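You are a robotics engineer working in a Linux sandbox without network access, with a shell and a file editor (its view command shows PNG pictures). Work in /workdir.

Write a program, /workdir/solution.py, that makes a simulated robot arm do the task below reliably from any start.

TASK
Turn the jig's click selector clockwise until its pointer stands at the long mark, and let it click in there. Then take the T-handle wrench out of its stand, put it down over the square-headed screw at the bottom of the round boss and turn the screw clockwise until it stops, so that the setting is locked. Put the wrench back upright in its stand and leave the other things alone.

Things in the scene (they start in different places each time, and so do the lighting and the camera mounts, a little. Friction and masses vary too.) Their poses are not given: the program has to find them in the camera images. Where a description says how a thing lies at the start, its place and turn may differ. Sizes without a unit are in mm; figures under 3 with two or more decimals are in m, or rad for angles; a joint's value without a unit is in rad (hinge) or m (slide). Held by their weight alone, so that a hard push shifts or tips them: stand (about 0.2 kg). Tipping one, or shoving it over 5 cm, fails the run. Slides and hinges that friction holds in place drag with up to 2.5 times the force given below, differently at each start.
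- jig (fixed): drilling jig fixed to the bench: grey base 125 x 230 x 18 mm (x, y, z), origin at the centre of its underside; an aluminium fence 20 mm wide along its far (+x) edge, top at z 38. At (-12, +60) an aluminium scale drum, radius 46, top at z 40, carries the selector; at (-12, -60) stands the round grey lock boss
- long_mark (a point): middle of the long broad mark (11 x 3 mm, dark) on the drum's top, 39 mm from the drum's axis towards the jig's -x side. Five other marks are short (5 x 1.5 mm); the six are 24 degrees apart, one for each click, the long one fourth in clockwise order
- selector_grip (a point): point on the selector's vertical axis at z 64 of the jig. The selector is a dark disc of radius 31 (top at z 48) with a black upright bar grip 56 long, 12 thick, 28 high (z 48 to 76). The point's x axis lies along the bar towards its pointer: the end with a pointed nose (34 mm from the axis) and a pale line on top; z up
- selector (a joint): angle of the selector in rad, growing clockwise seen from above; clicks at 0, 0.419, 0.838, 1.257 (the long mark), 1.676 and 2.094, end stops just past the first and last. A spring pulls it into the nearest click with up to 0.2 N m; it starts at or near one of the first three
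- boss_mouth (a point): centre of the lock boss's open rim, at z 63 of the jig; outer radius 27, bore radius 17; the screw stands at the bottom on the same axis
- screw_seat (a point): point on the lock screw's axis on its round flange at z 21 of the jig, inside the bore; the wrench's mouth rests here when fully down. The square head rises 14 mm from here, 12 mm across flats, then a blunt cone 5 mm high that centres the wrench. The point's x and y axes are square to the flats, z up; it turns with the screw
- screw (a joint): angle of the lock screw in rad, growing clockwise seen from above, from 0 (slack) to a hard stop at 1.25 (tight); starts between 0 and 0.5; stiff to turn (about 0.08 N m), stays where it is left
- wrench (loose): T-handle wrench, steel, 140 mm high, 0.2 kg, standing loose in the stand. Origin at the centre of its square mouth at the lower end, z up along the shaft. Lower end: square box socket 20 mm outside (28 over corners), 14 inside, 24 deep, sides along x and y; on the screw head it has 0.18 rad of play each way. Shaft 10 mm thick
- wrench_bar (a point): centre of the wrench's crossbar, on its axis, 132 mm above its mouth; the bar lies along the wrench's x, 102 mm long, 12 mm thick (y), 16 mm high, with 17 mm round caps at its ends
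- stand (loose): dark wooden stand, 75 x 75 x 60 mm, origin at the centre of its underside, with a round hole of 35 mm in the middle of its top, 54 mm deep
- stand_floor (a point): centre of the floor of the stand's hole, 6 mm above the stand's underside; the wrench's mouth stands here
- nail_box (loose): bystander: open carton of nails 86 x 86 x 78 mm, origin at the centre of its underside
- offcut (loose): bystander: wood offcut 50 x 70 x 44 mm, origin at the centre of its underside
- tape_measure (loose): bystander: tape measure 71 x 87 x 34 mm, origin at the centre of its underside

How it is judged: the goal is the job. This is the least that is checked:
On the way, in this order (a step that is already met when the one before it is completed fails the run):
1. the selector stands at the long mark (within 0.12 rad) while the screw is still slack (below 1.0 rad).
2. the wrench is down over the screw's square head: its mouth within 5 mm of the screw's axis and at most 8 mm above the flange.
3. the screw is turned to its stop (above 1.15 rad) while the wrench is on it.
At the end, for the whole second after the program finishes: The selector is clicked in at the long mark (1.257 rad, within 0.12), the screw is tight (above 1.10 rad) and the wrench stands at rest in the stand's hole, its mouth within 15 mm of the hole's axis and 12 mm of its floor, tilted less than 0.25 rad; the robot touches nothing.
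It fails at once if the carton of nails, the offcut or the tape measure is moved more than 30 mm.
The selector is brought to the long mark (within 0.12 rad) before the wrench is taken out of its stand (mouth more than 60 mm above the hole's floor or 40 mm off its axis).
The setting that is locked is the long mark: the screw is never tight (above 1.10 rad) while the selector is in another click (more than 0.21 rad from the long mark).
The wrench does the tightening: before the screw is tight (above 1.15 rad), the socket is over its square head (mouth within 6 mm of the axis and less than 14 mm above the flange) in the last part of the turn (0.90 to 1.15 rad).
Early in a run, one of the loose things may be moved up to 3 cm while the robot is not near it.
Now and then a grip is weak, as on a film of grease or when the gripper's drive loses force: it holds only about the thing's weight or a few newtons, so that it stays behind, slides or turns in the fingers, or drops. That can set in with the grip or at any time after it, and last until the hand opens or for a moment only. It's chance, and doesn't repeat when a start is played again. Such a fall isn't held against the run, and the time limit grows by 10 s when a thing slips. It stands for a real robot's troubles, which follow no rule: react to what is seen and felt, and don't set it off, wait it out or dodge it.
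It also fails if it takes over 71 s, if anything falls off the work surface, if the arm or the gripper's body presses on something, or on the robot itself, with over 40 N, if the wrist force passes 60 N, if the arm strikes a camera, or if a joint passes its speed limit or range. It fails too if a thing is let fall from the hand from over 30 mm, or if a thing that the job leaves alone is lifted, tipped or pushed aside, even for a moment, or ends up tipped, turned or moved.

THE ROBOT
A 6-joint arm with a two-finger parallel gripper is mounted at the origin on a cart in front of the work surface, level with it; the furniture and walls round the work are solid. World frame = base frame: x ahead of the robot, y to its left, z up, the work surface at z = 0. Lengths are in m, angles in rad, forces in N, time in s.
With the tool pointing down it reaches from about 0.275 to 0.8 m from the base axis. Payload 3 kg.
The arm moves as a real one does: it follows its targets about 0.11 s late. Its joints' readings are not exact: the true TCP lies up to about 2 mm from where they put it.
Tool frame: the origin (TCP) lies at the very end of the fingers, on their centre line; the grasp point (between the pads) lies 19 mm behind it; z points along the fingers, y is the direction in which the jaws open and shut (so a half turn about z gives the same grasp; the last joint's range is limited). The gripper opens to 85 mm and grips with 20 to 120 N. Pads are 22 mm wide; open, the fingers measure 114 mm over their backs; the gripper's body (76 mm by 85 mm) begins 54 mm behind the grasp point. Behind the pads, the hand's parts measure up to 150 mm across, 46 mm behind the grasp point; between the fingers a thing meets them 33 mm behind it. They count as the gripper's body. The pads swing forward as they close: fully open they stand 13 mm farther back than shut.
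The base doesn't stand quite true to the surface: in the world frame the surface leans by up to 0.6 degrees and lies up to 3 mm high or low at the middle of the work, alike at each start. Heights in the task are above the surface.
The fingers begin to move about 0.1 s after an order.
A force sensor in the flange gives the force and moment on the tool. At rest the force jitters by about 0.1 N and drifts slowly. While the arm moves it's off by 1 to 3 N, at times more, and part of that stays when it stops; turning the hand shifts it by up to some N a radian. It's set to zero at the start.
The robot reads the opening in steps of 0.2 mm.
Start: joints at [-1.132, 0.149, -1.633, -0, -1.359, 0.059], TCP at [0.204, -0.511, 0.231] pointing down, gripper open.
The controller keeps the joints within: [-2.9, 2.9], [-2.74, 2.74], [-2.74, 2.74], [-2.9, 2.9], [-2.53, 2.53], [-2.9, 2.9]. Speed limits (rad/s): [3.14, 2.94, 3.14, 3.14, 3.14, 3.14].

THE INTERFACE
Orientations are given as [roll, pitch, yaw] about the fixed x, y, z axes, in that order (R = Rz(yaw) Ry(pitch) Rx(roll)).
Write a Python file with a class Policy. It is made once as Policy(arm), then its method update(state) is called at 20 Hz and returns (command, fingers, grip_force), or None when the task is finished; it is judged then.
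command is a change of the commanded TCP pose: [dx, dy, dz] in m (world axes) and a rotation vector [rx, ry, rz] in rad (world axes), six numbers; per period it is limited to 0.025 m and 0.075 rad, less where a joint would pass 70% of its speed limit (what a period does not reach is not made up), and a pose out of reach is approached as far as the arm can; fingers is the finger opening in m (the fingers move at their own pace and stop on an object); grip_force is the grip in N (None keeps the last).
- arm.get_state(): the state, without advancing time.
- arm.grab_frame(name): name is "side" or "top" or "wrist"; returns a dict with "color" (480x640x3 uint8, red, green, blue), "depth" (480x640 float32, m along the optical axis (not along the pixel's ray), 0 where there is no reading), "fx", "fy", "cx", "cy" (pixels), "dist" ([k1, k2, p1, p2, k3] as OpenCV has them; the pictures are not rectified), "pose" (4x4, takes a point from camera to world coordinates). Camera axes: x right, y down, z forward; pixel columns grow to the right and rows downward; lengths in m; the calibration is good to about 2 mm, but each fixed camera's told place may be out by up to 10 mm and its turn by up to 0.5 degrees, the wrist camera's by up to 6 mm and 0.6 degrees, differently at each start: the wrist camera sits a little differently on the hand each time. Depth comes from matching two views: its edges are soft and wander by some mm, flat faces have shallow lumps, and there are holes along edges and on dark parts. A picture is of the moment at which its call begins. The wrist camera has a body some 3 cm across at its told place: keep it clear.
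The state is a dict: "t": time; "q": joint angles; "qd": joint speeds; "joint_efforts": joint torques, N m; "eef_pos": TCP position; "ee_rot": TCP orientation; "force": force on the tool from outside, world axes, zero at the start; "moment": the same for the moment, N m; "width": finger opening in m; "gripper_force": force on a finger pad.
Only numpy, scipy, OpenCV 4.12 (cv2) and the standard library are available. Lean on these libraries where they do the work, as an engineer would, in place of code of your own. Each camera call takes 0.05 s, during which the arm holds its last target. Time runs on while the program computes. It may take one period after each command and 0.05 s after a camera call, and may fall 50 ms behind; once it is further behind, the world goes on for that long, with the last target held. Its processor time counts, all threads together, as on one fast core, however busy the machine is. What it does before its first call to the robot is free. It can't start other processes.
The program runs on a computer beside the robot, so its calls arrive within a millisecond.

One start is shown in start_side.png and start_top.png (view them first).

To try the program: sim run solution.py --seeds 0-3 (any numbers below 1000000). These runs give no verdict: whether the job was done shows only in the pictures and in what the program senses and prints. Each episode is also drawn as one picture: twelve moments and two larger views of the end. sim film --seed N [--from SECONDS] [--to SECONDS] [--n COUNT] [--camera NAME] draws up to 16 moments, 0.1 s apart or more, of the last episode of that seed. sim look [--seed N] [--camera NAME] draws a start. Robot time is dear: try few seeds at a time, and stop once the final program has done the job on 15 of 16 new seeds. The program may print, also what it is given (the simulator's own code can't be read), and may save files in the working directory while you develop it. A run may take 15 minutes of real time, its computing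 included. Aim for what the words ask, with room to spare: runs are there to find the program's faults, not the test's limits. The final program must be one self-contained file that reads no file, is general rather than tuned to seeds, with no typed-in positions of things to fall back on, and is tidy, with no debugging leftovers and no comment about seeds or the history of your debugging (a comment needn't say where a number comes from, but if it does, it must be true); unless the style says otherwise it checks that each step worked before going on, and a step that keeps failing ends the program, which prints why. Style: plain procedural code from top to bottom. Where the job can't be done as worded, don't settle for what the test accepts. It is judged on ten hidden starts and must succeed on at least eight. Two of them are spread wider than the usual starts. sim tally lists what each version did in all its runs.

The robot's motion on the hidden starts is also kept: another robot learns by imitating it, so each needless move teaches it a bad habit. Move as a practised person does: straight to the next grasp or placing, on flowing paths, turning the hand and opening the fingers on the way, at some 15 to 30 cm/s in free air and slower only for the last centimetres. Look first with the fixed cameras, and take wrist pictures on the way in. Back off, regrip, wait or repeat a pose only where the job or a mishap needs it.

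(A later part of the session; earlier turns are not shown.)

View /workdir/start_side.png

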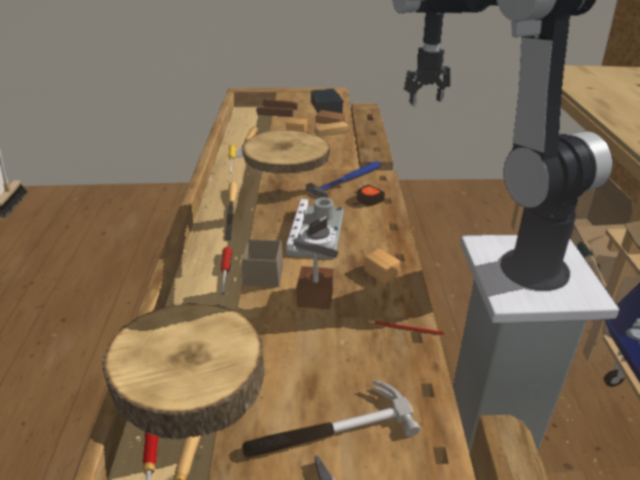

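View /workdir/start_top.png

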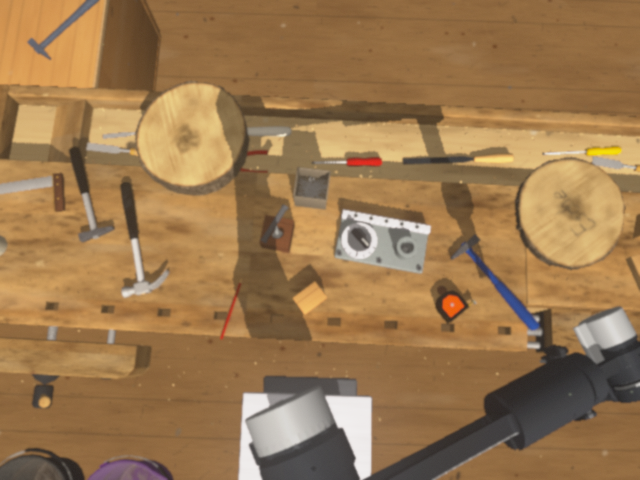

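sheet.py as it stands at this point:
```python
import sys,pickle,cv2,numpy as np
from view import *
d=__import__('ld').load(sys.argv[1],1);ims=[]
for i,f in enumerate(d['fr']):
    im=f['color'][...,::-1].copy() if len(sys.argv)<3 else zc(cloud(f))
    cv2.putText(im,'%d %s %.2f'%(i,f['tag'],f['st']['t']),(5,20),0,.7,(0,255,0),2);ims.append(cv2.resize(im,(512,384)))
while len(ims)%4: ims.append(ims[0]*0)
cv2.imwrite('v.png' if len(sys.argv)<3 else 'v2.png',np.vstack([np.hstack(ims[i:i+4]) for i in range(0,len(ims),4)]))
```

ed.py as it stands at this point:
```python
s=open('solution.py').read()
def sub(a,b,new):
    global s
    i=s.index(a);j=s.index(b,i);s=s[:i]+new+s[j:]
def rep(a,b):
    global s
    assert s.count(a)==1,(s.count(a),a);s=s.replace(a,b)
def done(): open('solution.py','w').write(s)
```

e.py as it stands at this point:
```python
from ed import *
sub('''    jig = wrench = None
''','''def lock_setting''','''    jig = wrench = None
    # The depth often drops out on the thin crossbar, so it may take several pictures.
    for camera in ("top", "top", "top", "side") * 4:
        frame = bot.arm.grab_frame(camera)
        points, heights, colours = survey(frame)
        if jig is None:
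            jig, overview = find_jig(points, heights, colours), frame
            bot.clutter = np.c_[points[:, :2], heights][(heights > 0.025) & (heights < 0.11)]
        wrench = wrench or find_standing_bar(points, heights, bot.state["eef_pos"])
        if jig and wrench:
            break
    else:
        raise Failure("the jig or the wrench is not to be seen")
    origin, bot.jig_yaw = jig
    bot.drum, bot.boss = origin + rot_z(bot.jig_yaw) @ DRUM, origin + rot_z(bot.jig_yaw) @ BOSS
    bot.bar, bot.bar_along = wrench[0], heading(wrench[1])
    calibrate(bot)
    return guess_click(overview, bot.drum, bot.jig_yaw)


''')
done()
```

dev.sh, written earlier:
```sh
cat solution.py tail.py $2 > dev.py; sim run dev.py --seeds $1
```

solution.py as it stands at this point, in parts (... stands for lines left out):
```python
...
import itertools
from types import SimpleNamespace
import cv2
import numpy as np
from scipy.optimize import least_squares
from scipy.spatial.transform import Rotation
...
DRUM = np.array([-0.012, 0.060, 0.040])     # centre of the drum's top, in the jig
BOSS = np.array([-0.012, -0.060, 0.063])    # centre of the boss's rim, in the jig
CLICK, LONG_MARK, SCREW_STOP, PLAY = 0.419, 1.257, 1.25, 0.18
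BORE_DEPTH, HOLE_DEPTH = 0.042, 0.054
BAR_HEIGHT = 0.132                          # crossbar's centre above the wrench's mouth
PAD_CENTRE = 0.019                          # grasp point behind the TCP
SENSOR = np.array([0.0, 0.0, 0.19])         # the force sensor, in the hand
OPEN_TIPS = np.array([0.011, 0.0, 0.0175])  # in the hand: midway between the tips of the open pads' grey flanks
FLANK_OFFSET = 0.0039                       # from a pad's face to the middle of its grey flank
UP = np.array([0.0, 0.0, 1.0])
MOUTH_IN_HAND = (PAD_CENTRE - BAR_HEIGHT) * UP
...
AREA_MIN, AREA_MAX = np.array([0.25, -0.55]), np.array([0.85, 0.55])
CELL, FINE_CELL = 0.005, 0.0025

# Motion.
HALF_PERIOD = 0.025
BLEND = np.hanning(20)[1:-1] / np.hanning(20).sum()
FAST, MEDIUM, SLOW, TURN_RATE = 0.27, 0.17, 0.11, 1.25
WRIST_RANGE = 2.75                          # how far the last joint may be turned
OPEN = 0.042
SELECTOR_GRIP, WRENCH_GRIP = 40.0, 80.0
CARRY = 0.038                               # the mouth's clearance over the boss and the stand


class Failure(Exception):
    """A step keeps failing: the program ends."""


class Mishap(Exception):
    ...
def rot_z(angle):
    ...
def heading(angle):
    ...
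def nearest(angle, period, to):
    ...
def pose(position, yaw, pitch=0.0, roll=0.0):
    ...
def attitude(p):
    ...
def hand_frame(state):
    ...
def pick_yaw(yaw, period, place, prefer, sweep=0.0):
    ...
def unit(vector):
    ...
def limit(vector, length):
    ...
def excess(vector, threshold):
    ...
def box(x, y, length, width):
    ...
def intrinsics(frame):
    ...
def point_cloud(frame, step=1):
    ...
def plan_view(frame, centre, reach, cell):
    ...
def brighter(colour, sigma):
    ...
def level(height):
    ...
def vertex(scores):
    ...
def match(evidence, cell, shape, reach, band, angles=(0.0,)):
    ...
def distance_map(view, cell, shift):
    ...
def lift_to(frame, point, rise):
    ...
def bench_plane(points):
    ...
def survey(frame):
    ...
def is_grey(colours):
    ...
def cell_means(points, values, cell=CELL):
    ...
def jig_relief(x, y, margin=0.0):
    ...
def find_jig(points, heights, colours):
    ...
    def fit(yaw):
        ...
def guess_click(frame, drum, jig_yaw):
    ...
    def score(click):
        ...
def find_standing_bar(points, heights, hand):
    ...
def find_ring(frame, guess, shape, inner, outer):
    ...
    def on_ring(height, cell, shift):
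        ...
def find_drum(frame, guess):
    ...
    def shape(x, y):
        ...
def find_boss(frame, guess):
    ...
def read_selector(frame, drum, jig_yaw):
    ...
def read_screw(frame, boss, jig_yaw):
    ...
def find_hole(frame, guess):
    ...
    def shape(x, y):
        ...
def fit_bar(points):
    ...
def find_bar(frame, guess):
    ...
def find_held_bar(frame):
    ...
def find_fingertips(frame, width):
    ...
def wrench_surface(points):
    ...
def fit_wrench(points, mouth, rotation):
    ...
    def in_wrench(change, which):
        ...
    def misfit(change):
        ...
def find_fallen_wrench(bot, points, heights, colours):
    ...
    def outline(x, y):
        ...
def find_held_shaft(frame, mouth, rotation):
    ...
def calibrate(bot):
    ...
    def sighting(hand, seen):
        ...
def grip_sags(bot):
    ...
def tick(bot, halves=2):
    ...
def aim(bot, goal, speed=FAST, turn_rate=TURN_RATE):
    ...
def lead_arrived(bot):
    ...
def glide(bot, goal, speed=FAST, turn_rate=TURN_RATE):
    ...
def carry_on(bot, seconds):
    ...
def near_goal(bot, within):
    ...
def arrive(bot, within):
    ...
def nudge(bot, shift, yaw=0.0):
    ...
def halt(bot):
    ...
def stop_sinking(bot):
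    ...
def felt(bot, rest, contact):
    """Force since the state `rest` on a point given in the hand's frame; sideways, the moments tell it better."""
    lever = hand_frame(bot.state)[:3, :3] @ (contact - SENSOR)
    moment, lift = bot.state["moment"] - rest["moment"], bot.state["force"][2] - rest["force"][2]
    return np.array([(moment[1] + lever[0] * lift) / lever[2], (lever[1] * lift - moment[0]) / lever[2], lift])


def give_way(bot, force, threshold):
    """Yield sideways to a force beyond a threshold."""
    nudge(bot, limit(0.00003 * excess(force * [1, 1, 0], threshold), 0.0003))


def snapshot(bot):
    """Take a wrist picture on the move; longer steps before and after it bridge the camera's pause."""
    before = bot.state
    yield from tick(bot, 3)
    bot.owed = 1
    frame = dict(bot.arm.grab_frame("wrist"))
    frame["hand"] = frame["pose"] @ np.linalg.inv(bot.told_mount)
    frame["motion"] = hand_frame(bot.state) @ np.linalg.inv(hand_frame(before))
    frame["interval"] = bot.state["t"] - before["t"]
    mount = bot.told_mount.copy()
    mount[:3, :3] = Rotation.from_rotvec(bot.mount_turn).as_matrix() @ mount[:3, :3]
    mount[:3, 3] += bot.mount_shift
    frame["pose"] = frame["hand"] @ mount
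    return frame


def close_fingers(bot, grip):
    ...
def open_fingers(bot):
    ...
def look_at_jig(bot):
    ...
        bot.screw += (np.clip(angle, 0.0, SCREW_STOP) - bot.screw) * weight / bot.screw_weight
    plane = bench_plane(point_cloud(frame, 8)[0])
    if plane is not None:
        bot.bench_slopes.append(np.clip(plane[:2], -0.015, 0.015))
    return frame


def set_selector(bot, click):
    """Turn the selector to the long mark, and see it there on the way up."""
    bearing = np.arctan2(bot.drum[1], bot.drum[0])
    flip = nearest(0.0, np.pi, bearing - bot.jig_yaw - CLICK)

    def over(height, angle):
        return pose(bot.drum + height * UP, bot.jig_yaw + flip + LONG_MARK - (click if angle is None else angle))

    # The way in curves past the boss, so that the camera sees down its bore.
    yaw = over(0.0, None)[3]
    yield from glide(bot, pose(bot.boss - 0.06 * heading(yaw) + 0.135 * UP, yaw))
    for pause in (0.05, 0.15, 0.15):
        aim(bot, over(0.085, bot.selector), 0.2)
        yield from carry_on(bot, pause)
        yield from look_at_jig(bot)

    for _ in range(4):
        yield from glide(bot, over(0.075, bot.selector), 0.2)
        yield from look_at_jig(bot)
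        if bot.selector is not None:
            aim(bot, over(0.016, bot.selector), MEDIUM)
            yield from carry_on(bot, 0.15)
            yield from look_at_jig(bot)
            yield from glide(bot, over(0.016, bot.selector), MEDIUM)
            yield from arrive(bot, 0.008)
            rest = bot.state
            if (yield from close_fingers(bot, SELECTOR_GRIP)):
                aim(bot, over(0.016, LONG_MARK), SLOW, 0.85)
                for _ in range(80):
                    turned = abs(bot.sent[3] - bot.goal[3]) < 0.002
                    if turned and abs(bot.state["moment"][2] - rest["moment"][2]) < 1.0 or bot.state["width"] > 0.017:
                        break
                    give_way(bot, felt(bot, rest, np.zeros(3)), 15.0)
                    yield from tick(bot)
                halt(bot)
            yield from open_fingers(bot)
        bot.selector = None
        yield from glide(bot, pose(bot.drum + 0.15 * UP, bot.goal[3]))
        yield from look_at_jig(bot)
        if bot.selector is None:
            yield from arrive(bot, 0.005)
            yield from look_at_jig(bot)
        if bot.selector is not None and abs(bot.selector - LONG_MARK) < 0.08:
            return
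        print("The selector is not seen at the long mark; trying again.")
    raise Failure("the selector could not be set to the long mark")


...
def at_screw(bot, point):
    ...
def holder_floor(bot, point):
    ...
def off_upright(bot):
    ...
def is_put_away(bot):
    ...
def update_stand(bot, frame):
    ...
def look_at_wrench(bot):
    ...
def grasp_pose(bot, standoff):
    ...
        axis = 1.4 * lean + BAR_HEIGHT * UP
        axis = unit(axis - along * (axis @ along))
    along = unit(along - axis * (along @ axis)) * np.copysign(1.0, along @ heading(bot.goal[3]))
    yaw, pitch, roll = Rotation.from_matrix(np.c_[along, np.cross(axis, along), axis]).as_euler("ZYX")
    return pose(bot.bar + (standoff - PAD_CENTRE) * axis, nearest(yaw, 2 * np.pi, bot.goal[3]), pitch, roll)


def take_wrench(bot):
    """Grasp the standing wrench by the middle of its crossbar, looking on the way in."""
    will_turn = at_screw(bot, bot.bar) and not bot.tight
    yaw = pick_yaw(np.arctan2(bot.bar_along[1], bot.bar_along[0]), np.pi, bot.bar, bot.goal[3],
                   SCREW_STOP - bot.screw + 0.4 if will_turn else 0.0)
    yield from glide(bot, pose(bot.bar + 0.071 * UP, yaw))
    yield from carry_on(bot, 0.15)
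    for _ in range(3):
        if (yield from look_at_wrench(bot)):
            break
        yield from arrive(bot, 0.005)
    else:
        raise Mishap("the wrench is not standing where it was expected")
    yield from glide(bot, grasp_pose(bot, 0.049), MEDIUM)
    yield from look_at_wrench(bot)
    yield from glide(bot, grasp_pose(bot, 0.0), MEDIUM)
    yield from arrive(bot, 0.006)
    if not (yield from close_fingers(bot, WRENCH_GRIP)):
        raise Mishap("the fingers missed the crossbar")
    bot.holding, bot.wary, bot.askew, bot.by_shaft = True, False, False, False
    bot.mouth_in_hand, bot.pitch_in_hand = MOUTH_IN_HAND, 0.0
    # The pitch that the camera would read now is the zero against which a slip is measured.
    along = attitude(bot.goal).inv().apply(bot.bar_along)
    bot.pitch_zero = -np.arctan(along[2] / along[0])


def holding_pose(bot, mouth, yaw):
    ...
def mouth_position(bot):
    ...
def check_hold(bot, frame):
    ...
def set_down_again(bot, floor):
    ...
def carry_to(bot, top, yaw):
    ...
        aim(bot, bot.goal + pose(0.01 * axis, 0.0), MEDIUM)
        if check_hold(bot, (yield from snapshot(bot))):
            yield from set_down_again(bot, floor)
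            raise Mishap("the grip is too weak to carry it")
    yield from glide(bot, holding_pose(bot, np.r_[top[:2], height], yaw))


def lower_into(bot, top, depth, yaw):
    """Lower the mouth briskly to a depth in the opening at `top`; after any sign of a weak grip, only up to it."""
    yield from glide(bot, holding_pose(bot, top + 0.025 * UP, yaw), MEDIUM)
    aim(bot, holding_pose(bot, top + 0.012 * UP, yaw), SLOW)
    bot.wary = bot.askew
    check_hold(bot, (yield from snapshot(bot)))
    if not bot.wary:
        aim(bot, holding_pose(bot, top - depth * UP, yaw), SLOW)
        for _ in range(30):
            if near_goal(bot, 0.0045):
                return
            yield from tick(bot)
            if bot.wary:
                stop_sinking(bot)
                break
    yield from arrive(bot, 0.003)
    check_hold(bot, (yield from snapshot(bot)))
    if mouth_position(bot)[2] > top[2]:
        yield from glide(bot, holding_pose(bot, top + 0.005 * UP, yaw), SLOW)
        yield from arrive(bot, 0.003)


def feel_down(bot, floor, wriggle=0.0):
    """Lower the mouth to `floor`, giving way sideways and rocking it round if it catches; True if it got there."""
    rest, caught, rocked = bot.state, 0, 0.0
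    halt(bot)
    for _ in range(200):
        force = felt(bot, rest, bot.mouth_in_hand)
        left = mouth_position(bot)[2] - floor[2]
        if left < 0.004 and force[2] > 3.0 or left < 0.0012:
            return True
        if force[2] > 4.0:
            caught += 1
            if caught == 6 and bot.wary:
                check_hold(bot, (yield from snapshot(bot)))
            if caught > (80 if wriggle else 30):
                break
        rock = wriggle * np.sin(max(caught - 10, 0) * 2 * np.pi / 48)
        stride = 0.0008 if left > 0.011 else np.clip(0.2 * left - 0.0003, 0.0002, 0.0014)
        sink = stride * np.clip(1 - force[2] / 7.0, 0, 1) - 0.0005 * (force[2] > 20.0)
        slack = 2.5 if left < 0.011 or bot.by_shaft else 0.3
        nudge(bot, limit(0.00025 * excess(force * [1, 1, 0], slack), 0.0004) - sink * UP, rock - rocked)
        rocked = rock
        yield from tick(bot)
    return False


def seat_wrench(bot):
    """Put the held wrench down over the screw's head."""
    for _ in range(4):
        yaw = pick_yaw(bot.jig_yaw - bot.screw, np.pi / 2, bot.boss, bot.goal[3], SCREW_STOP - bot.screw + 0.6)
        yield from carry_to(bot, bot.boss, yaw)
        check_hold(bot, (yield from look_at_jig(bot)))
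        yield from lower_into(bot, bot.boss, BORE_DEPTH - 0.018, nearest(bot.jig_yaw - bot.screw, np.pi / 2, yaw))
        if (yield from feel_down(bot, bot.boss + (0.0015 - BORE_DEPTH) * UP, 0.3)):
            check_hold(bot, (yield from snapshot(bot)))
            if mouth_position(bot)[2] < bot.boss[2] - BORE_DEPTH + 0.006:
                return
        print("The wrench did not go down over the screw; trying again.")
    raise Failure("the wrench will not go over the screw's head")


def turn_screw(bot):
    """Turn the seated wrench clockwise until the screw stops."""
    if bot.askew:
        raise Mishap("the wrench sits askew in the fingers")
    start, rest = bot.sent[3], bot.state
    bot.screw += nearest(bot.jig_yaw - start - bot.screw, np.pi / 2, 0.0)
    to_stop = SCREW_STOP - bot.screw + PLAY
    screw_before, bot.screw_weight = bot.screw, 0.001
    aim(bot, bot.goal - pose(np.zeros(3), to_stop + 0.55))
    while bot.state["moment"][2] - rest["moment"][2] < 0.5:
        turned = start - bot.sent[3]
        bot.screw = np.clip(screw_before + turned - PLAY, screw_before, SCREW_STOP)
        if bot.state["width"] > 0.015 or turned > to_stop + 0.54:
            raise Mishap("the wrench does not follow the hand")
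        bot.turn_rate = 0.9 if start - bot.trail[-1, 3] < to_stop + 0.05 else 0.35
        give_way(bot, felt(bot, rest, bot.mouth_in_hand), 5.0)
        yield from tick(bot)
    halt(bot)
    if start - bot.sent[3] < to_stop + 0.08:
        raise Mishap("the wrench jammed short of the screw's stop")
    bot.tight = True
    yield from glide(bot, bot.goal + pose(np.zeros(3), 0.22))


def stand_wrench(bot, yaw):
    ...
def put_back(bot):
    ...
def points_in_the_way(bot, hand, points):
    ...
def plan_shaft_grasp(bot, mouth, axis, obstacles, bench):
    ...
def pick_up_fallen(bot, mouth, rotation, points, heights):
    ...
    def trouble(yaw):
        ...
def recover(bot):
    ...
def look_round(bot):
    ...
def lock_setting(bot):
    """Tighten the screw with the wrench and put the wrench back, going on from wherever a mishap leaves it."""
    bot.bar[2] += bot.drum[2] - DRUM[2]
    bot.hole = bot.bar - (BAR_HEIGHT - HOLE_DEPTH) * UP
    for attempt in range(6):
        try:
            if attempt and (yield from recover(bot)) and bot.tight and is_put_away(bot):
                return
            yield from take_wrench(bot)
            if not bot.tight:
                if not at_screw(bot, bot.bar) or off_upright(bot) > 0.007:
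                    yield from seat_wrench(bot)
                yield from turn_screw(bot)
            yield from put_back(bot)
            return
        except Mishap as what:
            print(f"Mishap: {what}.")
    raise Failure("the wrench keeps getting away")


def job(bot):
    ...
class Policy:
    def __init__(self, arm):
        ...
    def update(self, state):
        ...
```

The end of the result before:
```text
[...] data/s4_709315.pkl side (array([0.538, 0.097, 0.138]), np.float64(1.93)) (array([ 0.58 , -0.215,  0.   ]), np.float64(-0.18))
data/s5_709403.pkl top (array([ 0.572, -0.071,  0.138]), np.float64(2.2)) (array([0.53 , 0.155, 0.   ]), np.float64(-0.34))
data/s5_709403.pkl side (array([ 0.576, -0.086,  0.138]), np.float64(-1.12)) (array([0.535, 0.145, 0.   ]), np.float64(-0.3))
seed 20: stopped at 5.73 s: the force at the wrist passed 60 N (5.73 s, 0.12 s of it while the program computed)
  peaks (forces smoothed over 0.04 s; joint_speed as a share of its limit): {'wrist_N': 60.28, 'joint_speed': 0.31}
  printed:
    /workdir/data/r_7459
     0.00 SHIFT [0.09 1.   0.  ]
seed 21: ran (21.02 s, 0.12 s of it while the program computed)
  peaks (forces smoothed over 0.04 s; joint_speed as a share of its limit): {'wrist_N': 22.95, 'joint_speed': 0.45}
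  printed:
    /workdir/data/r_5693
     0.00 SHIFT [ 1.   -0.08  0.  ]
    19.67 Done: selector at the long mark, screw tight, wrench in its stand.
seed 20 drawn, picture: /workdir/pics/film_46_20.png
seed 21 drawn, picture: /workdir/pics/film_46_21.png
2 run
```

```bash
cd /workdir && cat lg.py; python3 lg.py 7459 2.5 6 1; python3 sheet.py data/r_7459
```

View /workdir/pics/film_46_20.png

View /workdir/v.png

```text
import sys,pickle,numpy as np
np.set_printoptions(precision=2,suppress=True,linewidth=200,floatmode='fixed')
d=__import__('ld').load(sys.argv[1]);a,b=map(float,sys.argv[2:4]);k=int(sys.argv[4]) if len(sys.argv)>4 else 1
for st,s,n in [l for l in d['log'] if a<=l[0]['t']<=b][::k]:
    print('%.2f'%st['t'],s[:3]*1e3,'%.3f'%s[3],'e',(st['eef_pos']-s[:3])*1e3,'%.3f'%((st['ee_rot'][2]-s[3]+np.pi)%(2*np.pi)-np.pi),'F',st['force'],'M',st['moment'],'w %.1f %.0f'%(st['width']*1e3,st['gripper_force']),'/'.join(n[1:-1]))
2.52 [ 441.09 -283.14  185.64] 1.297 e [ -9.58 -30.84  13.30] -0.071 F [-1.58 -6.61  0.99] M [-0.09 -0.00 -0.13] w 42.0 0 set_selector/look_at_jig/snapshot
2.58 [ 442.01 -269.34  179.98] 1.297 e [ -5.89 -38.25  17.04] -0.043 F [-1.61 -8.17  1.33] M [-0.16 -0.02 -0.16] w 42.0 0 set_selector/carry_on
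2.67 [ 442.60 -260.11  176.19] 1.297 e [ -3.01 -30.65  11.49] -0.011 F [-0.99 -6.97  0.65] M [-0.10  0.00 -0.13] w 42.0 0 set_selector/carry_on
2.73 [ 443.19 -250.87  172.39] 1.297 e [ -3.07 -31.26  11.19] -0.006 F [-0.84 -8.31  1.37] M [-0.11 -0.01 -0.15] w 42.0 0 set_selector/carry_on
2.77 [ 444.08 -237.02  166.70] 1.297 e [ -3.31 -35.62  12.93] -0.004 F [-0.76 -6.12  0.40] M [-0.09 -0.01 -0.14] w 42.0 0 set_selector/look_at_jig/snapshot
2.83 [ 444.97 -223.19  160.98] 1.297 e [ -3.55 -39.69  14.82] -0.003 F [-0.57 -7.05  0.86] M [-0.12  0.01 -0.13] w 42.0 0 set_selector/glide
2.92 [ 445.56 -214.01  157.06] 1.297 e [ -2.99 -29.84  11.29] -0.000 F [-0.10 -6.79  0.86] M [-0.09  0.00 -0.13] w 42.0 0 set_selector/glide
2.98 [ 446.15 -204.92  152.98] 1.297 e [ -2.79 -30.51  12.21] -0.001 F [-1.00 -7.78  1.53] M [-0.10  0.00 -0.14] w 42.0 0 set_selector/glide
3.02 [ 446.73 -195.94  148.66] 1.297 e [ -2.47 -30.26  12.84] -0.001 F [-0.27 -7.61  1.20] M [-0.10 -0.02 -0.13] w 42.0 0 set_selector/glide
3.08 [ 447.30 -187.08  144.11] 1.297 e [ -2.36 -29.70  13.37] -0.001 F [-0.87 -7.77  1.32] M [-0.07 -0.00 -0.15] w 42.0 0 set_selector/glide
3.12 [ 447.86 -178.31  139.35] 1.297 e [ -2.38 -29.18  13.96] -0.000 F [-1.06 -7.49  2.02] M [-0.09 -0.01 -0.15] w 42.0 0 set_selector/glide
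3.17 [ 448.42 -169.62  134.47] 1.297 e [ -2.36 -28.79  14.54] -0.000 F [-1.27 -6.82  0.10] M [-0.07  0.00 -0.14] w 42.0 0 set_selector/glide
3.23 [ 449.23 -157.05  127.30] 1.297 e [ -2.55 -32.45  17.24] -0.000 F [-0.68 -7.53  0.97] M [-0.09 -0.00 -0.15] w 42.0 0 set_selector/look_at_jig/snapshot
3.27 [ 449.92 -146.45  121.03] 1.297 e [ -2.58 -34.15  18.80] -0.001 F [-0.28 -7.59  0.81] M [-0.12 -0.00 -0.13] w 42.0 0 set_selector/carry_on
3.38 [ 450.30 -141.25  117.22] 1.297 e [ -1.99 -22.13  12.84] 0.001 F [-0.89 -6.83  0.74] M [-0.08  0.00 -0.13] w 42.0 0 set_selector/carry_on
3.42 [ 450.62 -137.69  113.19] 1.296 e [ -1.86 -18.61  12.91] 0.002 F [-1.33 -7.43  0.81] M [-0.08  0.00 -0.14] w 42.0 0 set_selector/carry_on
3.48 [ 451.11 -134.82  105.62] 1.293 e [ -1.58 -14.71  16.61] 0.004 F [-0.99 -7.18  0.53] M [-0.05 -0.02 -0.14] w 42.0 0 set_selector/look_at_jig/snapshot
3.52 [ 451.67 -133.36   95.47] 1.288 e [ -1.26 -10.56  23.30] 0.009 F [-0.94 -7.36  0.07] M [-0.05 -0.01 -0.14] w 42.0 0 set_selector/glide
3.62 [ 452.10 -132.46   87.57] 1.284 e [ 0.26 -4.69 24.57] 0.011 F [ 0.18 -6.77  1.46] M [-0.06 -0.01 -0.12] w 42.0 0 set_selector/glide
3.67 [ 452.54 -131.55   79.61] 1.280 e [ 0.47 -4.03 27.74] 0.013 F [-1.13 -6.63  1.38] M [-0.06  0.01 -0.13] w 42.0 0 set_selector/arrive
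3.73 [ 452.94 -130.72   72.45] 1.275 e [ 0.78 -3.78 27.82] 0.014 F [-0.01 -7.58  1.16] M [-0.09 -0.00 -0.16] w 42.0 0 set_selector/arrive
3.77 [ 453.27 -130.03   66.69] 1.271 e [ 0.81 -3.51 25.32] 0.014 F [-0.59 -6.81  1.95] M [-0.09 -0.02 -0.14] w 42.0 0 set_selector/arrive
3.83 [ 453.50 -129.54   62.64] 1.267 e [ 0.58 -3.06 21.14] 0.013 F [-1.28 -7.38  1.66] M [-0.10 -0.01 -0.15] w 42.0 0 set_selector/arrive
3.88 [ 453.64 -129.25   60.26] 1.265 e [ 0.36 -2.49 16.08] 0.011 F [-1.15 -6.60  0.85] M [-0.07  0.01 -0.13] w 42.0 0 set_selector/arrive
3.92 [ 453.70 -129.11   59.19] 1.264 e [ 0.20 -1.89 10.89] 0.008 F [-0.16 -6.99  0.96] M [-0.10 -0.01 -0.14] w 42.0 0 set_selector/arrive
3.98 [ 453.72 -129.08   58.89] 1.264 e [ 0.04 -1.34  6.45] 0.005 F [-0.37 -6.47 -0.36] M [-0.07  0.00 -0.13] w 42.0 0 set_selector/close_fingers
4.03 [ 453.72 -129.07   58.86] 1.264 e [-0.07 -0.95  3.41] 0.003 F [-0.97 -7.12 -0.49] M [-0.08  0.02 -0.14] w 42.0 0 set_selector/close_fingers
4.08 [ 453.72 -129.07   58.86] 1.264 e [-0.07 -0.74  1.80] 0.002 F [-0.58 -7.08 -0.40] M [-0.07  0.01 -0.14] w 42.0 0 set_selector/close_fingers
4.12 [ 453.72 -129.07   58.86] 1.264 e [ 0.07 -0.67  1.23] 0.001 F [-0.30 -6.91  0.03] M [-0.06  0.00 -0.13] w 36.1 0 set_selector/close_fingers
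4.17 [ 453.72 -129.07   58.86] 1.264 e [ 0.24 -0.66  1.17] 0.001 F [-0.46 -7.12  0.56] M [-0.09 -0.01 -0.12] w 28.6 0 set_selector/close_fingers
4.22 [ 453.72 -129.07   58.86] 1.264 e [ 0.34 -0.67  1.16] 0.001 F [-0.19 -6.88  0.56] M [-0.07 -0.00 -0.12] w 21.2 0 set_selector/close_fingers
4.28 [ 453.72 -129.07   58.86] 1.264 e [ 0.40 -0.67  1.17] 0.001 F [-0.18 -7.06  0.60] M [-0.09 -0.01 -0.12] w 13.8 0 set_selector/close_fingers
4.33 [ 453.72 -129.07   58.86] 1.264 e [ 0.62 -0.74  1.28] 0.001 F [-0.58 -6.43 14.78] M [ 0.13  0.32 -0.07] w 11.0 47 set_selector
4.38 [ 453.72 -129.07   58.86] 1.261 e [ 0.62 -0.74  1.28] 0.004 F [-1.04 -6.79 14.32] M [ 0.01  0.41 -0.09] w 11.0 47 set_selector
4.42 [ 453.72 -129.07   58.86] 1.254 e [ 0.62 -0.74  1.28] 0.011 F [-1.02 -6.94 14.44] M [-0.00  0.42 -0.10] w 11.0 47 set_selector
4.47 [ 453.72 -129.07   58.86] 1.239 e [ 0.62 -0.74  1.28] 0.024 F [-1.40 -6.89 14.24] M [-0.01  0.43 -0.05] w 11.0 47 set_selector
4.53 [ 453.72 -129.07   58.86] 1.216 e [ 0.62 -0.74  1.28] 0.043 F [-1.37 -6.77 14.30] M [0.00 0.47 0.05] w 11.0 47 set_selector
4.58 [ 453.72 -129.07   58.86] 1.184 e [ 0.61 -0.74  1.28] 0.066 F [-1.48 -6.94 14.02] M [-0.02  0.52  0.21] w 11.0 48 set_selector
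4.62 [ 453.72 -129.07   58.86] 1.146 e [ 0.60 -0.74  1.28] 0.088 F [-1.77 -7.14 13.98] M [-0.03  0.60  0.42] w 11.0 48 set_selector
4.67 [ 453.72 -129.07   58.86] 1.104 e [ 0.58 -0.74  1.28] 0.107 F [-3.44 -6.41 15.19] M [0.02 0.75 0.69] w 11.0 50 set_selector
4.72 [ 453.72 -129.07   58.86] 1.062 e [ 0.56 -0.73  1.28] 0.120 F [-5.18 -5.82 16.34] M [0.10 0.99 0.92] w 11.0 54 set_selector
4.78 [ 453.72 -129.07   58.86] 1.020 e [ 0.54 -0.72  1.29] 0.128 F [-6.01 -5.72 18.83] M [0.15 1.25 1.16] w 11.0 60 set_selector
4.83 [ 453.72 -129.07   58.86] 0.977 e [ 0.51 -0.72  1.29] 0.132 F [-8.58 -5.21 21.01] M [0.26 1.56 1.36] w 11.0 65 set_selector
4.88 [ 453.72 -129.07   58.86] 0.935 e [ 0.48 -0.71  1.30] 0.135 F [-9.85 -4.01 23.00] M [0.40 1.94 1.56] w 11.0 71 set_selector
4.92 [ 453.72 -129.07   58.86] 0.892 e [ 0.44 -0.70  1.30] 0.136 F [-13.12  -3.01  25.83] M [0.54 2.28 1.67] w 11.0 74 set_selector
4.97 [ 453.72 -129.07   58.86] 0.850 e [ 0.40 -0.68  1.29] 0.136 F [-15.47  -2.11  27.31] M [0.72 2.67 1.75] w 11.0 77 set_selector
5.03 [ 453.66 -129.05   58.86] 0.807 e [ 0.42 -0.68  1.29] 0.137 F [-18.09  -0.81  28.87] M [0.94 3.07 1.76] w 11.0 77 set_selector
5.08 [ 453.59 -129.03   58.86] 0.765 e [ 0.43 -0.68  1.29] 0.137 F [-17.59   0.20  29.61] M [1.12 3.10 1.74] w 11.0 77 set_selector
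5.12 [ 453.52 -128.99   58.86] 0.722 e [ 0.44 -0.68  1.28] 0.137 F [-17.78   1.52  29.27] M [1.28 3.08 1.71] w 11.0 77 set_selector
5.17 [ 453.40 -128.97   58.86] 0.680 e [ 0.52 -0.61  1.28] 0.137 F [-20.34  -2.63  29.93] M [0.49 3.56 1.71] w 11.0 76 set_selector
5.22 [ 453.31 -128.97   58.86] 0.637 e [ 0.54 -0.57  1.29] 0.137 F [-19.42  -4.31  30.48] M [0.27 3.38 1.76] w 11.0 77 set_selector
5.28 [ 453.16 -128.94   58.86] 0.595 e [ 0.65 -0.56  1.28] 0.137 F [-21.88  -2.54  30.09] M [0.52 3.77 1.81] w 11.0 78 set_selector
5.33 [ 453.04 -128.92   58.86] 0.552 e [ 0.72 -0.54  1.25] 0.138 F [-20.63  -2.03  38.57] M [0.57 3.59 1.91] w 11.0 81 set_selector
5.38 [ 452.88 -128.89   58.86] 0.510 e [ 0.83 -0.52  1.24] 0.138 F [-22.11  -2.08  39.92] M [0.61 3.81 1.95] w 11.0 82 set_selector
5.42 [ 452.76 -128.87   58.86] 0.467 e [ 0.90 -0.49  1.25] 0.138 F [-21.32  -0.78  38.93] M [0.60 3.59 2.00] w 11.0 83 set_selector
5.47 [ 452.58 -128.83   58.86] 0.425 e [ 1.05 -0.48  1.24] 0.138 F [-24.18  -0.22  41.69] M [0.73 3.96 1.96] w 11.0 84 set_selector
5.53 [ 452.47 -128.81   58.86] 0.382 e [ 1.09 -0.45  1.21] 0.138 F [-20.50   0.64  46.49] M [0.79 3.48 1.95] w 11.0 83 set_selector
5.58 [ 452.31 -128.77   58.86] 0.340 e [ 1.21 -0.43  1.20] 0.138 F [-21.77   1.06  48.78] M [0.87 3.74 1.89] w 11.0 82 set_selector
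5.62 [ 452.14 -128.72   58.86] 0.297 e [ 1.34 -0.42  1.18] 0.138 F [-22.37   1.78  52.57] M [1.01 3.84 1.86] w 11.0 80 set_selector
5.67 [ 451.95 -128.66   58.86] 0.255 e [ 1.50 -0.42  1.16] 0.138 F [-23.62   2.11  55.31] M [1.12 3.98 1.82] w 11.0 80 set_selector
5.72 [ 451.74 -128.59   58.86] 0.212 e [ 1.68 -0.43  1.14] 0.138 F [-24.26   2.99  57.87] M [1.20 4.08 1.85] w 11.0 80 set_selector
```

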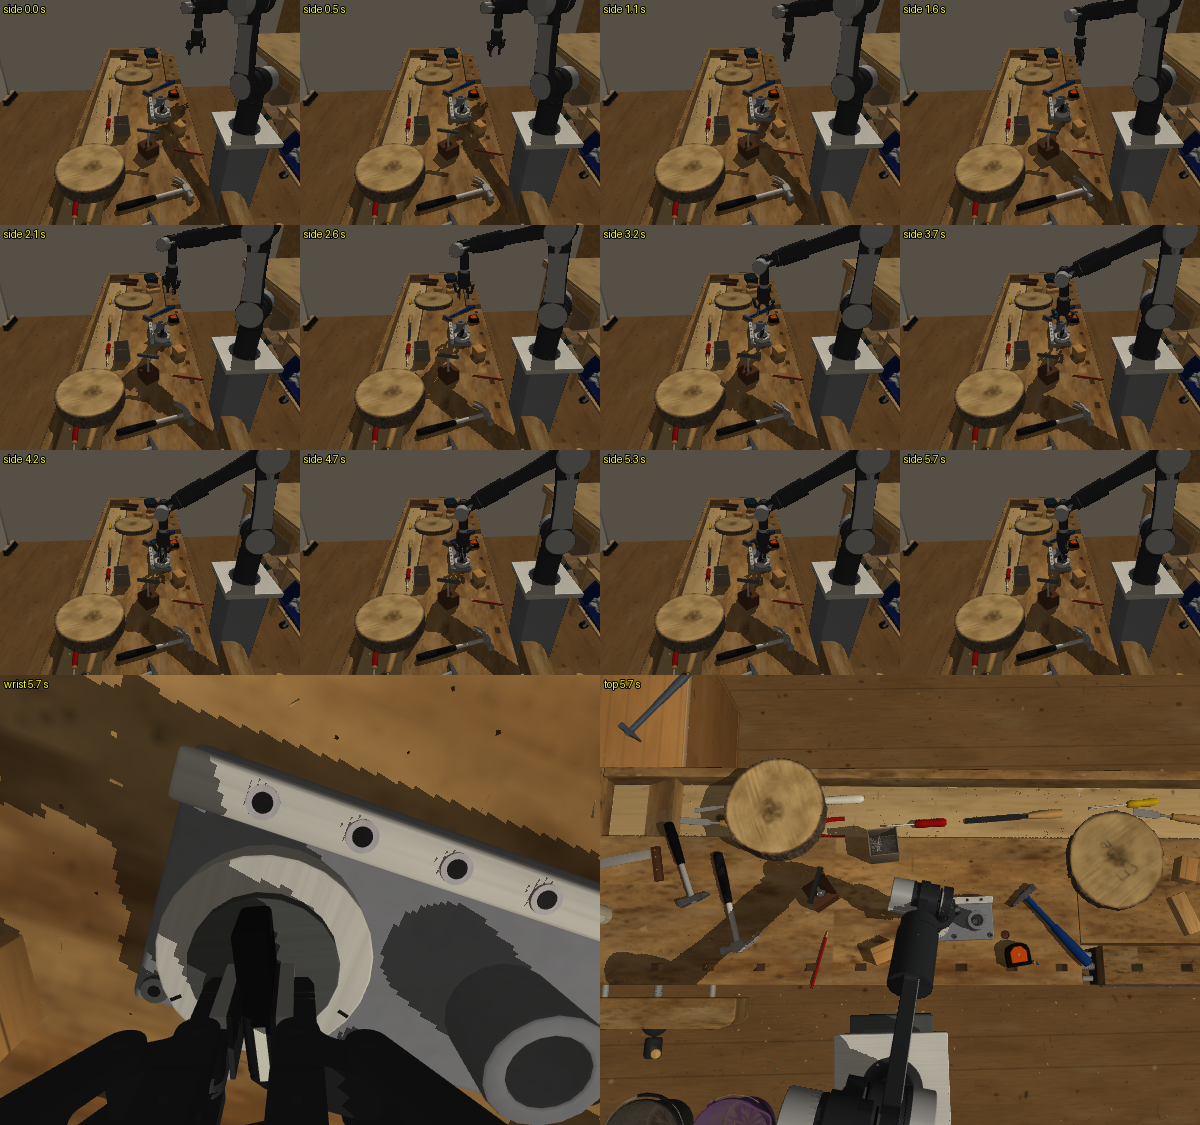

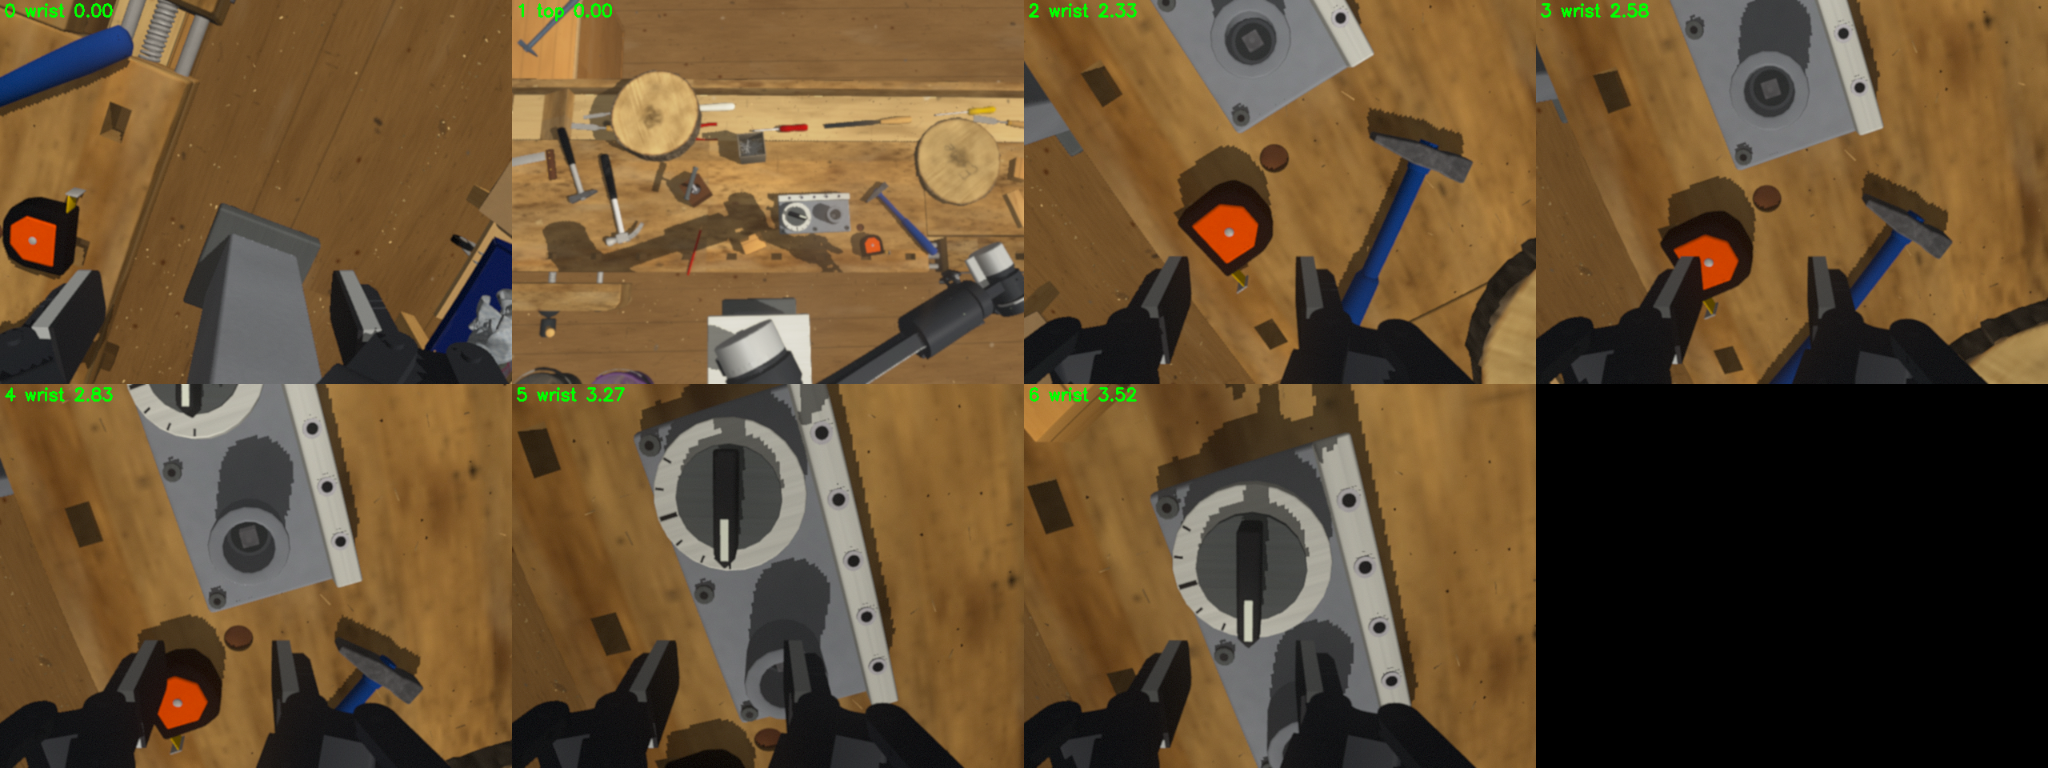

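```bash
cd /workdir && cat > selp.py <<'EOF'
import glob,sys,numpy as np,ld,cv2
np.set_printoptions(precision=1,suppress=True,linewidth=200,floatmode='fixed')
for d in (sys.argv[1:] or [x[-4:] for x in sorted(glob.glob('data/r_*'))]):
    try: L=ld.load(d)['log']
    except Exception as e: continue
    i=[k for k,l in enumerate(L) if l[2][1:]==['set_selector','tick'] or l[2][1:3]==['set_selector','turn_selector']]
    if not i: continue
    r=L[i[0]-3][0]
    F=np.array([L[k][0]['force']-r['force'] for k in i]);M=np.array([L[k][0]['moment']-r['moment'] for k in i])
    print(d,len(i),'Fz',F[::4,2],'Fxy',np.hypot(*F[::4,:2].T),'Mz %.1f'%M[:,2].max(),'ez %.1f'%(1e3*(L[i[0]][0]['eef_pos'][2]-L[i[0]][1][2])),'d',(L[i[-1]][1]-L[i[0]][1])[:3]*1e3)
EOF
python3 selp.py
```

```text
1507 18 Fz [15.5 15.8 17.5 22.4 22.5] Fxy [10.1 11.6 11.8 12.8 11.8] Mz 1.8 ez 0.7 d [0.0 0.0 0.0]
3011 23 Fz [14.2 16.6 17.1 15.8 18.8 14.4] Fxy [12.5  9.4 10.1 11.9 12.1  9.8] Mz 1.8 ez 0.6 d [-0.1 -0.3 -0.4]
3097 18 Fz [14.0 13.9 15.0 18.8 17.4] Fxy [14.8 16.0 14.5 13.8 13.9] Mz 1.7 ez 1.2 d [0.0 0.0 0.0]
3834 18 Fz [ 9.0 10.8 11.6 15.5 14.7] Fxy [3.3 3.2 3.3 3.9 4.1] Mz 1.8 ez 0.9 d [0.0 0.0 0.0]
3864 38 Fz [ 9.1  7.7  8.8 12.3 13.2 14.3 15.7 14.2 14.9 10.7] Fxy [22.0 20.0 18.8 16.4 14.1 11.4  9.4  3.8  2.0  1.5] Mz 2.0 ez 1.2 d [ 0.1 -0.7  0.0]
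4289 29 Fz [18.9 19.1 19.5 23.5 26.1 29.1 28.1 26.2] Fxy [ 3.1  3.1  5.2  8.5 13.6 17.3 18.3 18.1] Mz 2.1 ez 0.6 d [-0.4  0.6  0.0]
5693 37 Fz [12.3 14.0 16.6 21.1 20.1 21.5 22.2 21.0 21.8 18.3] Fxy [1.0 2.0 2.6 3.1 3.4 2.6 3.9 3.7 4.1 3.1] Mz 2.1 ez 1.7 d [0.0 0.0 0.0]
5795 18 Fz [12.1 12.4 14.9 19.8 22.2] Fxy [10.7 12.1 10.3  8.0  9.5] Mz 1.8 ez 0.8 d [0.0 0.0 0.0]
7012 17 Fz [20.3 21.9 21.9 25.4 23.3] Fxy [18.2 16.6 14.8 11.8  9.0] Mz 1.7 ez 1.2 d [-0.0 -0.0  0.0]
7459 29 Fz [14.2 13.7 15.8 25.3 28.7 38.0 45.9 57.3] Fxy [ 0.7  1.0  4.9 13.3 19.3 20.8 21.5 25.9] Mz 2.1 ez 1.3 d [-2.0  0.5  0.0]
```

```bash
cd /workdir && cat > e.py <<'EOF'
from ed import *
sub('def give_way','def snapshot','''def give_way(bot, force, sideways):
    """Yield to the part of a force that is beyond a dead band: the given one sideways, 8 N up and down."""
    beyond = excess(force * [1, 1, 0], sideways) + excess(force * UP, 8.0)
    nudge(bot, limit(0.00003 * beyond, 0.0005))


''')
rep('''def set_selector(bot, click):''','''def turn_selector(bot, goal):
    """Grip the selector and turn it to a hand pose, letting its axis guide the hand; gives up if it binds."""
    rest = bot.state
    if (yield from close_fingers(bot, SELECTOR_GRIP)):
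        aim(bot, goal, SLOW, 0.85)
        for _ in range(80):
            force = felt(bot, rest, np.zeros(3))
            settled = abs(bot.sent[3] - bot.goal[3]) < 0.002 and bot.state["moment"][2] - rest["moment"][2] < 1.0
            if settled or bot.state["width"] > 0.017 or np.linalg.norm(force) > BINDING:
                break
            give_way(bot, force, 10.0)
            yield from tick(bot)
        halt(bot)
    yield from open_fingers(bot)


def set_selector(bot, click):''')
sub('''            rest = bot.state
            if (yield from close_fingers(bot, SELECTOR_GRIP)):
                aim(bot, over''','''        bot.selector = None
''','''            yield from turn_selector(bot, over(0.016, LONG_MARK))
''')
rep('''SELECTOR_GRIP, WRENCH_GRIP = 40.0, 80.0
''','''SELECTOR_GRIP, WRENCH_GRIP = 40.0, 80.0
BINDING = 42.0                              # the force at which a turn is broken off
''')
rep('''        bot.turn_rate = 0.9 if start - bot.trail[-1, 3] < to_stop + 0.05 else 0.35
        give_way(bot, felt(bot, rest, bot.mouth_in_hand), 5.0)
''','''        force = felt(bot, rest, bot.mouth_in_hand)
        if np.linalg.norm(force) > BINDING:
            halt(bot)
            raise Mishap("the wrench binds on the screw")
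        bot.turn_rate = 0.9 if start - bot.trail[-1, 3] < to_stop + 0.05 else 0.35
        give_way(bot, force, 5.0)
''')
done()
EOF
python3 e.py; sh dev.sh 20,22,23; python3 selp.py
cat > ph.py <<'EOF'
import glob,sys,numpy as np,ld,itertools,os
for d in (sys.argv[1:] or [x[-4:] for x in sorted(glob.glob('data/r_*'),key=lambda x:os.path.getmtime(x+'/f00'))]):
    try: L=ld.load(d)['log']
    except Exception as e: continue
    def key(l):
        n=l[2]
        for k in ('turn_selector','feel_down','lower_into','turn_screw','carry_to','take_wrench','set_selector','recover','put_back'):
            if k in n: return k
    print(d,' '.join('%s %.0f'%(k and k[:9],max(np.linalg.norm(l[0]['force']) for l in g)) for k,g in itertools.groupby(L,key)))
EOF
python3 ph.py
```

```text
seed 20: ran (23.01 s, 0.11 s of it while the program computed)
  peaks (forces smoothed over 0.04 s; joint_speed as a share of its limit): {'wrist_N': 22.97, 'joint_speed': 0.31}
  printed:
    /workdir/data/r_7459
    21.66 Done: selector at the long mark, screw tight, wrench in its stand.
seed 22: ran (20.52 s, 0.12 s of it while the program computed)
  peaks (forces smoothed over 0.04 s; joint_speed as a share of its limit): {'wrist_N': 23.59, 'joint_speed': 0.33}
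  printed:
    /workdir/data/r_4864
    19.17 Done: selector at the long mark, screw tight, wrench in its stand.
seed 23: ran (27.87 s, 0.12 s of it while the program computed)
  peaks (forces smoothed over 0.04 s; joint_speed as a share of its limit): {'wrist_N': 30.52, 'joint_speed': 0.39}
  printed:
    /workdir/data/r_3378
    16.32 Mishap: the wrench does not follow the hand.
    26.52 Done: selector at the long mark, screw tight, wrench in its stand.
seed 20 drawn, picture: /workdir/pics/film_49_20.png
seed 22 drawn, picture: /workdir/pics/film_49_22.png
seed 23 drawn, picture: /workdir/pics/film_49_23.png
3 run
1507 18 Fz [15.5 15.8 17.5 22.4 22.5] Fxy [10.1 11.6 11.8 12.8 11.8] Mz 1.8 ez 0.7 d [0.0 0.0 0.0]
3011 23 Fz [14.2 16.6 17.1 15.8 18.8 14.4] Fxy [12.5  9.4 10.1 11.9 12.1  9.8] Mz 1.8 ez 0.6 d [-0.1 -0.3 -0.4]
3097 18 Fz [14.0 13.9 15.0 18.8 17.4] Fxy [14.8 16.0 14.5 13.8 13.9] Mz 1.7 ez 1.2 d [0.0 0.0 0.0]
3378 38 Fz [ 0.9  0.7 28.4 28.8 24.3 17.0  6.8  6.2  5.7  0.0] Fxy [ 1.6  0.8 10.6 11.1  3.1  5.5  8.1 10.7 12.4 13.7] Mz 2.0 ez 7.0 d [-0.3 -0.0  6.5]
3834 18 Fz [ 9.0 10.8 11.6 15.5 14.7] Fxy [3.3 3.2 3.3 3.9 4.1] Mz 1.8 ez 0.9 d [0.0 0.0 0.0]
3864 38 Fz [ 9.1  7.7  8.8 12.3 13.2 14.3 15.7 14.2 14.9 10.7] Fxy [22.0 20.0 18.8 16.4 14.1 11.4  9.4  3.8  2.0  1.5] Mz 2.0 ez 1.2 d [ 0.1 -0.7  0.0]
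4289 29 Fz [18.9 19.1 19.5 23.5 26.1 29.1 28.1 26.2] Fxy [ 3.1  3.1  5.2  8.5 13.6 17.3 18.3 18.1] Mz 2.1 ez 0.6 d [-0.4  0.6  0.0]
4864 38 Fz [ -0.4  -0.5  12.3  12.6  14.4  19.7  18.6   7.0  -0.5 -19.4] Fxy [0.5 0.2 5.8 6.0 5.8 6.9 3.6 2.1 2.1 9.3] Mz 2.0 ez 4.0 d [0.0 0.0 4.9]
5693 37 Fz [12.3 14.0 16.6 21.1 20.1 21.5 22.2 21.0 21.8 18.3] Fxy [1.0 2.0 2.6 3.1 3.4 2.6 3.9 3.7 4.1 3.1] Mz 2.1 ez 1.7 d [0.0 0.0 0.0]
5795 18 Fz [12.1 12.4 14.9 19.8 22.2] Fxy [10.7 12.1 10.3  8.0  9.5] Mz 1.8 ez 0.8 d [0.0 0.0 0.0]
7012 17 Fz [20.3 21.9 21.9 25.4 23.3] Fxy [18.2 16.6 14.8 11.8  9.0] Mz 1.7 ez 1.2 d [-0.0 -0.0  0.0]
7459 48 Fz [-0.3 -0.3 13.4 13.7 18.4 20.4 18.4  1.9  1.7  2.3  3.2 -1.4] Fxy [ 0.8  1.1  0.4  0.1  6.1  7.6  2.9  0.5  2.5  5.7  7.3 10.2] Mz 2.1 ez 6.4 d [-0.0  0.0  5.6]
3864 set_selec 29 take_wren 9 carry_to 16 None 10 lower_int 10 recover 13 carry_to 10 recover 9 lower_int 11 feel_down 10 lower_int 10 feel_down 10 recover 14 take_wren 10 carry_to 14 None 6 lower_int 5 feel_down 5 None 4 turn_scre 10 carry_to 11 put_back 4 lower_int 5 feel_down 4 put_back 4 None 3
1507 set_selec 25 take_wren 6 carry_to 12 recover 11 carry_to 10 recover 10 lower_int 10 feel_down 10 lower_int 10 feel_down 10 recover 10 take_wren 9 carry_to 12 None 5 lower_int 7 feel_down 7 None 5 turn_scre 6 carry_to 7 put_back 4 lower_int 4 feel_down 4 put_back 11 None 2
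3952 set_selec 22 take_wren 5 carry_to 13 None 4 lower_int 4 feel_down 5 None 4 turn_scre 5 carry_to 9 put_back 3 lower_int 3 feel_down 3 put_back 4 None 2
3636 set_selec 22 take_wren 3 carry_to 13 None 5 lower_int 5 feel_down 4 None 2 turn_scre 11 carry_to 12 put_back 3 lower_int 3 feel_down 3 put_back 4 None 2
4289 set_selec 34 take_wren 3 carry_to 13 None 3 lower_int 4 feel_down 18 None 4 turn_scre 4 carry_to 4 recover 2 take_wren 3 carry_to 13 put_back 3 lower_int 3 feel_down 3 put_back 3 None 1
3011 set_selec 22 take_wren 3 carry_to 13 None 3 lower_int 4 feel_down 4 None 4 turn_scre 5 carry_to 7 put_back 4 lower_int 4 feel_down 4 put_back 3 None 1
7012 set_selec 30 take_wren 4 carry_to 14 None 3 lower_int 3 feel_down 3 None 2 turn_scre 10 carry_to 10 put_back 2 lower_int 3 feel_down 2 put_back 7 None 1
3097 set_selec 25 take_wren 4 carry_to 14 None 4 lower_int 5 feel_down 5 None 4 turn_scre 5 carry_to 10 put_back 4 lower_int 4 feel_down 4 put_back 5 None 2
3834 set_selec 19 take_wren 3 carry_to 13 None 2 lower_int 3 feel_down 2 None 1 turn_scre 11 carry_to 10 put_back 2 lower_int 2 feel_down 3 put_back 3 None 1
5795 set_selec 24 take_wren 3 carry_to 13 None 2 lower_int 4 feel_down 3 None 2 turn_scre 5 carry_to 6 put_back 2 lower_int 3 feel_down 3 put_back 5 None 1
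4871 set_selec 18 take_wren 3 carry_to 13 recover 5 carry_to 5 recover 5 lower_int 6 feel_down 6 recover 6 take_wren 3 carry_to 14 None 2 lower_int 3 feel_down 3 None 2 turn_scre 7 carry_to 6 put_back 2 lower_int 3 feel_down 3 put_back 2 None 3
8234 set_selec 24 take_wren 2 carry_to 13 None 4 lower_int 5 None 2 recover 2 take_wren 2 turn_scre 26 carry_to 26 put_back 4 lower_int 4 feel_down 4 put_back 4 None 2
5632 set_selec 19 take_wren 4 carry_to 14 None 3 lower_int 4 feel_down 3 None 2 turn_scre 4 carry_to 7 put_back 3 lower_int 3 feel_down 2 recover 2 take_wren 3 carry_to 14 put_back 3 lower_int 3 feel_down 3 put_back 2 None 3
5693 set_selec 23 take_wren 3 carry_to 13 None 3 lower_int 4 feel_down 3 None 2 turn_scre 11 carry_to 11 put_back 2 lower_int 3 feel_down 3 put_back 3 None 1
7459 set_selec 9 turn_sele 25 set_selec 5 take_wren 5 carry_to 13 None 4 lower_int 6 feel_down 5 None 4 turn_scre 4 carry_to 6 put_back 3 lower_int 4 feel_down 3 put_back 4 None 3
4864 set_selec 3 turn_sele 24 set_selec 2 take_wren 3 carry_to 13 None 3 lower_int 3 feel_down 3 None 2 turn_scre 5 carry_to 6 put_back 3 lower_int 3 feel_down 2 put_back 2 None 1
3378 set_selec 8 turn_sele 33 set_selec 5 take_wren 6 carry_to 12 None 3 lower_int 5 feel_down 5 None 4 turn_scre 10 recover 8 take_wren 3 turn_scre 17 carry_to 18 put_back 2 lower_int 3 feel_down 2 put_back 2 None 2
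```

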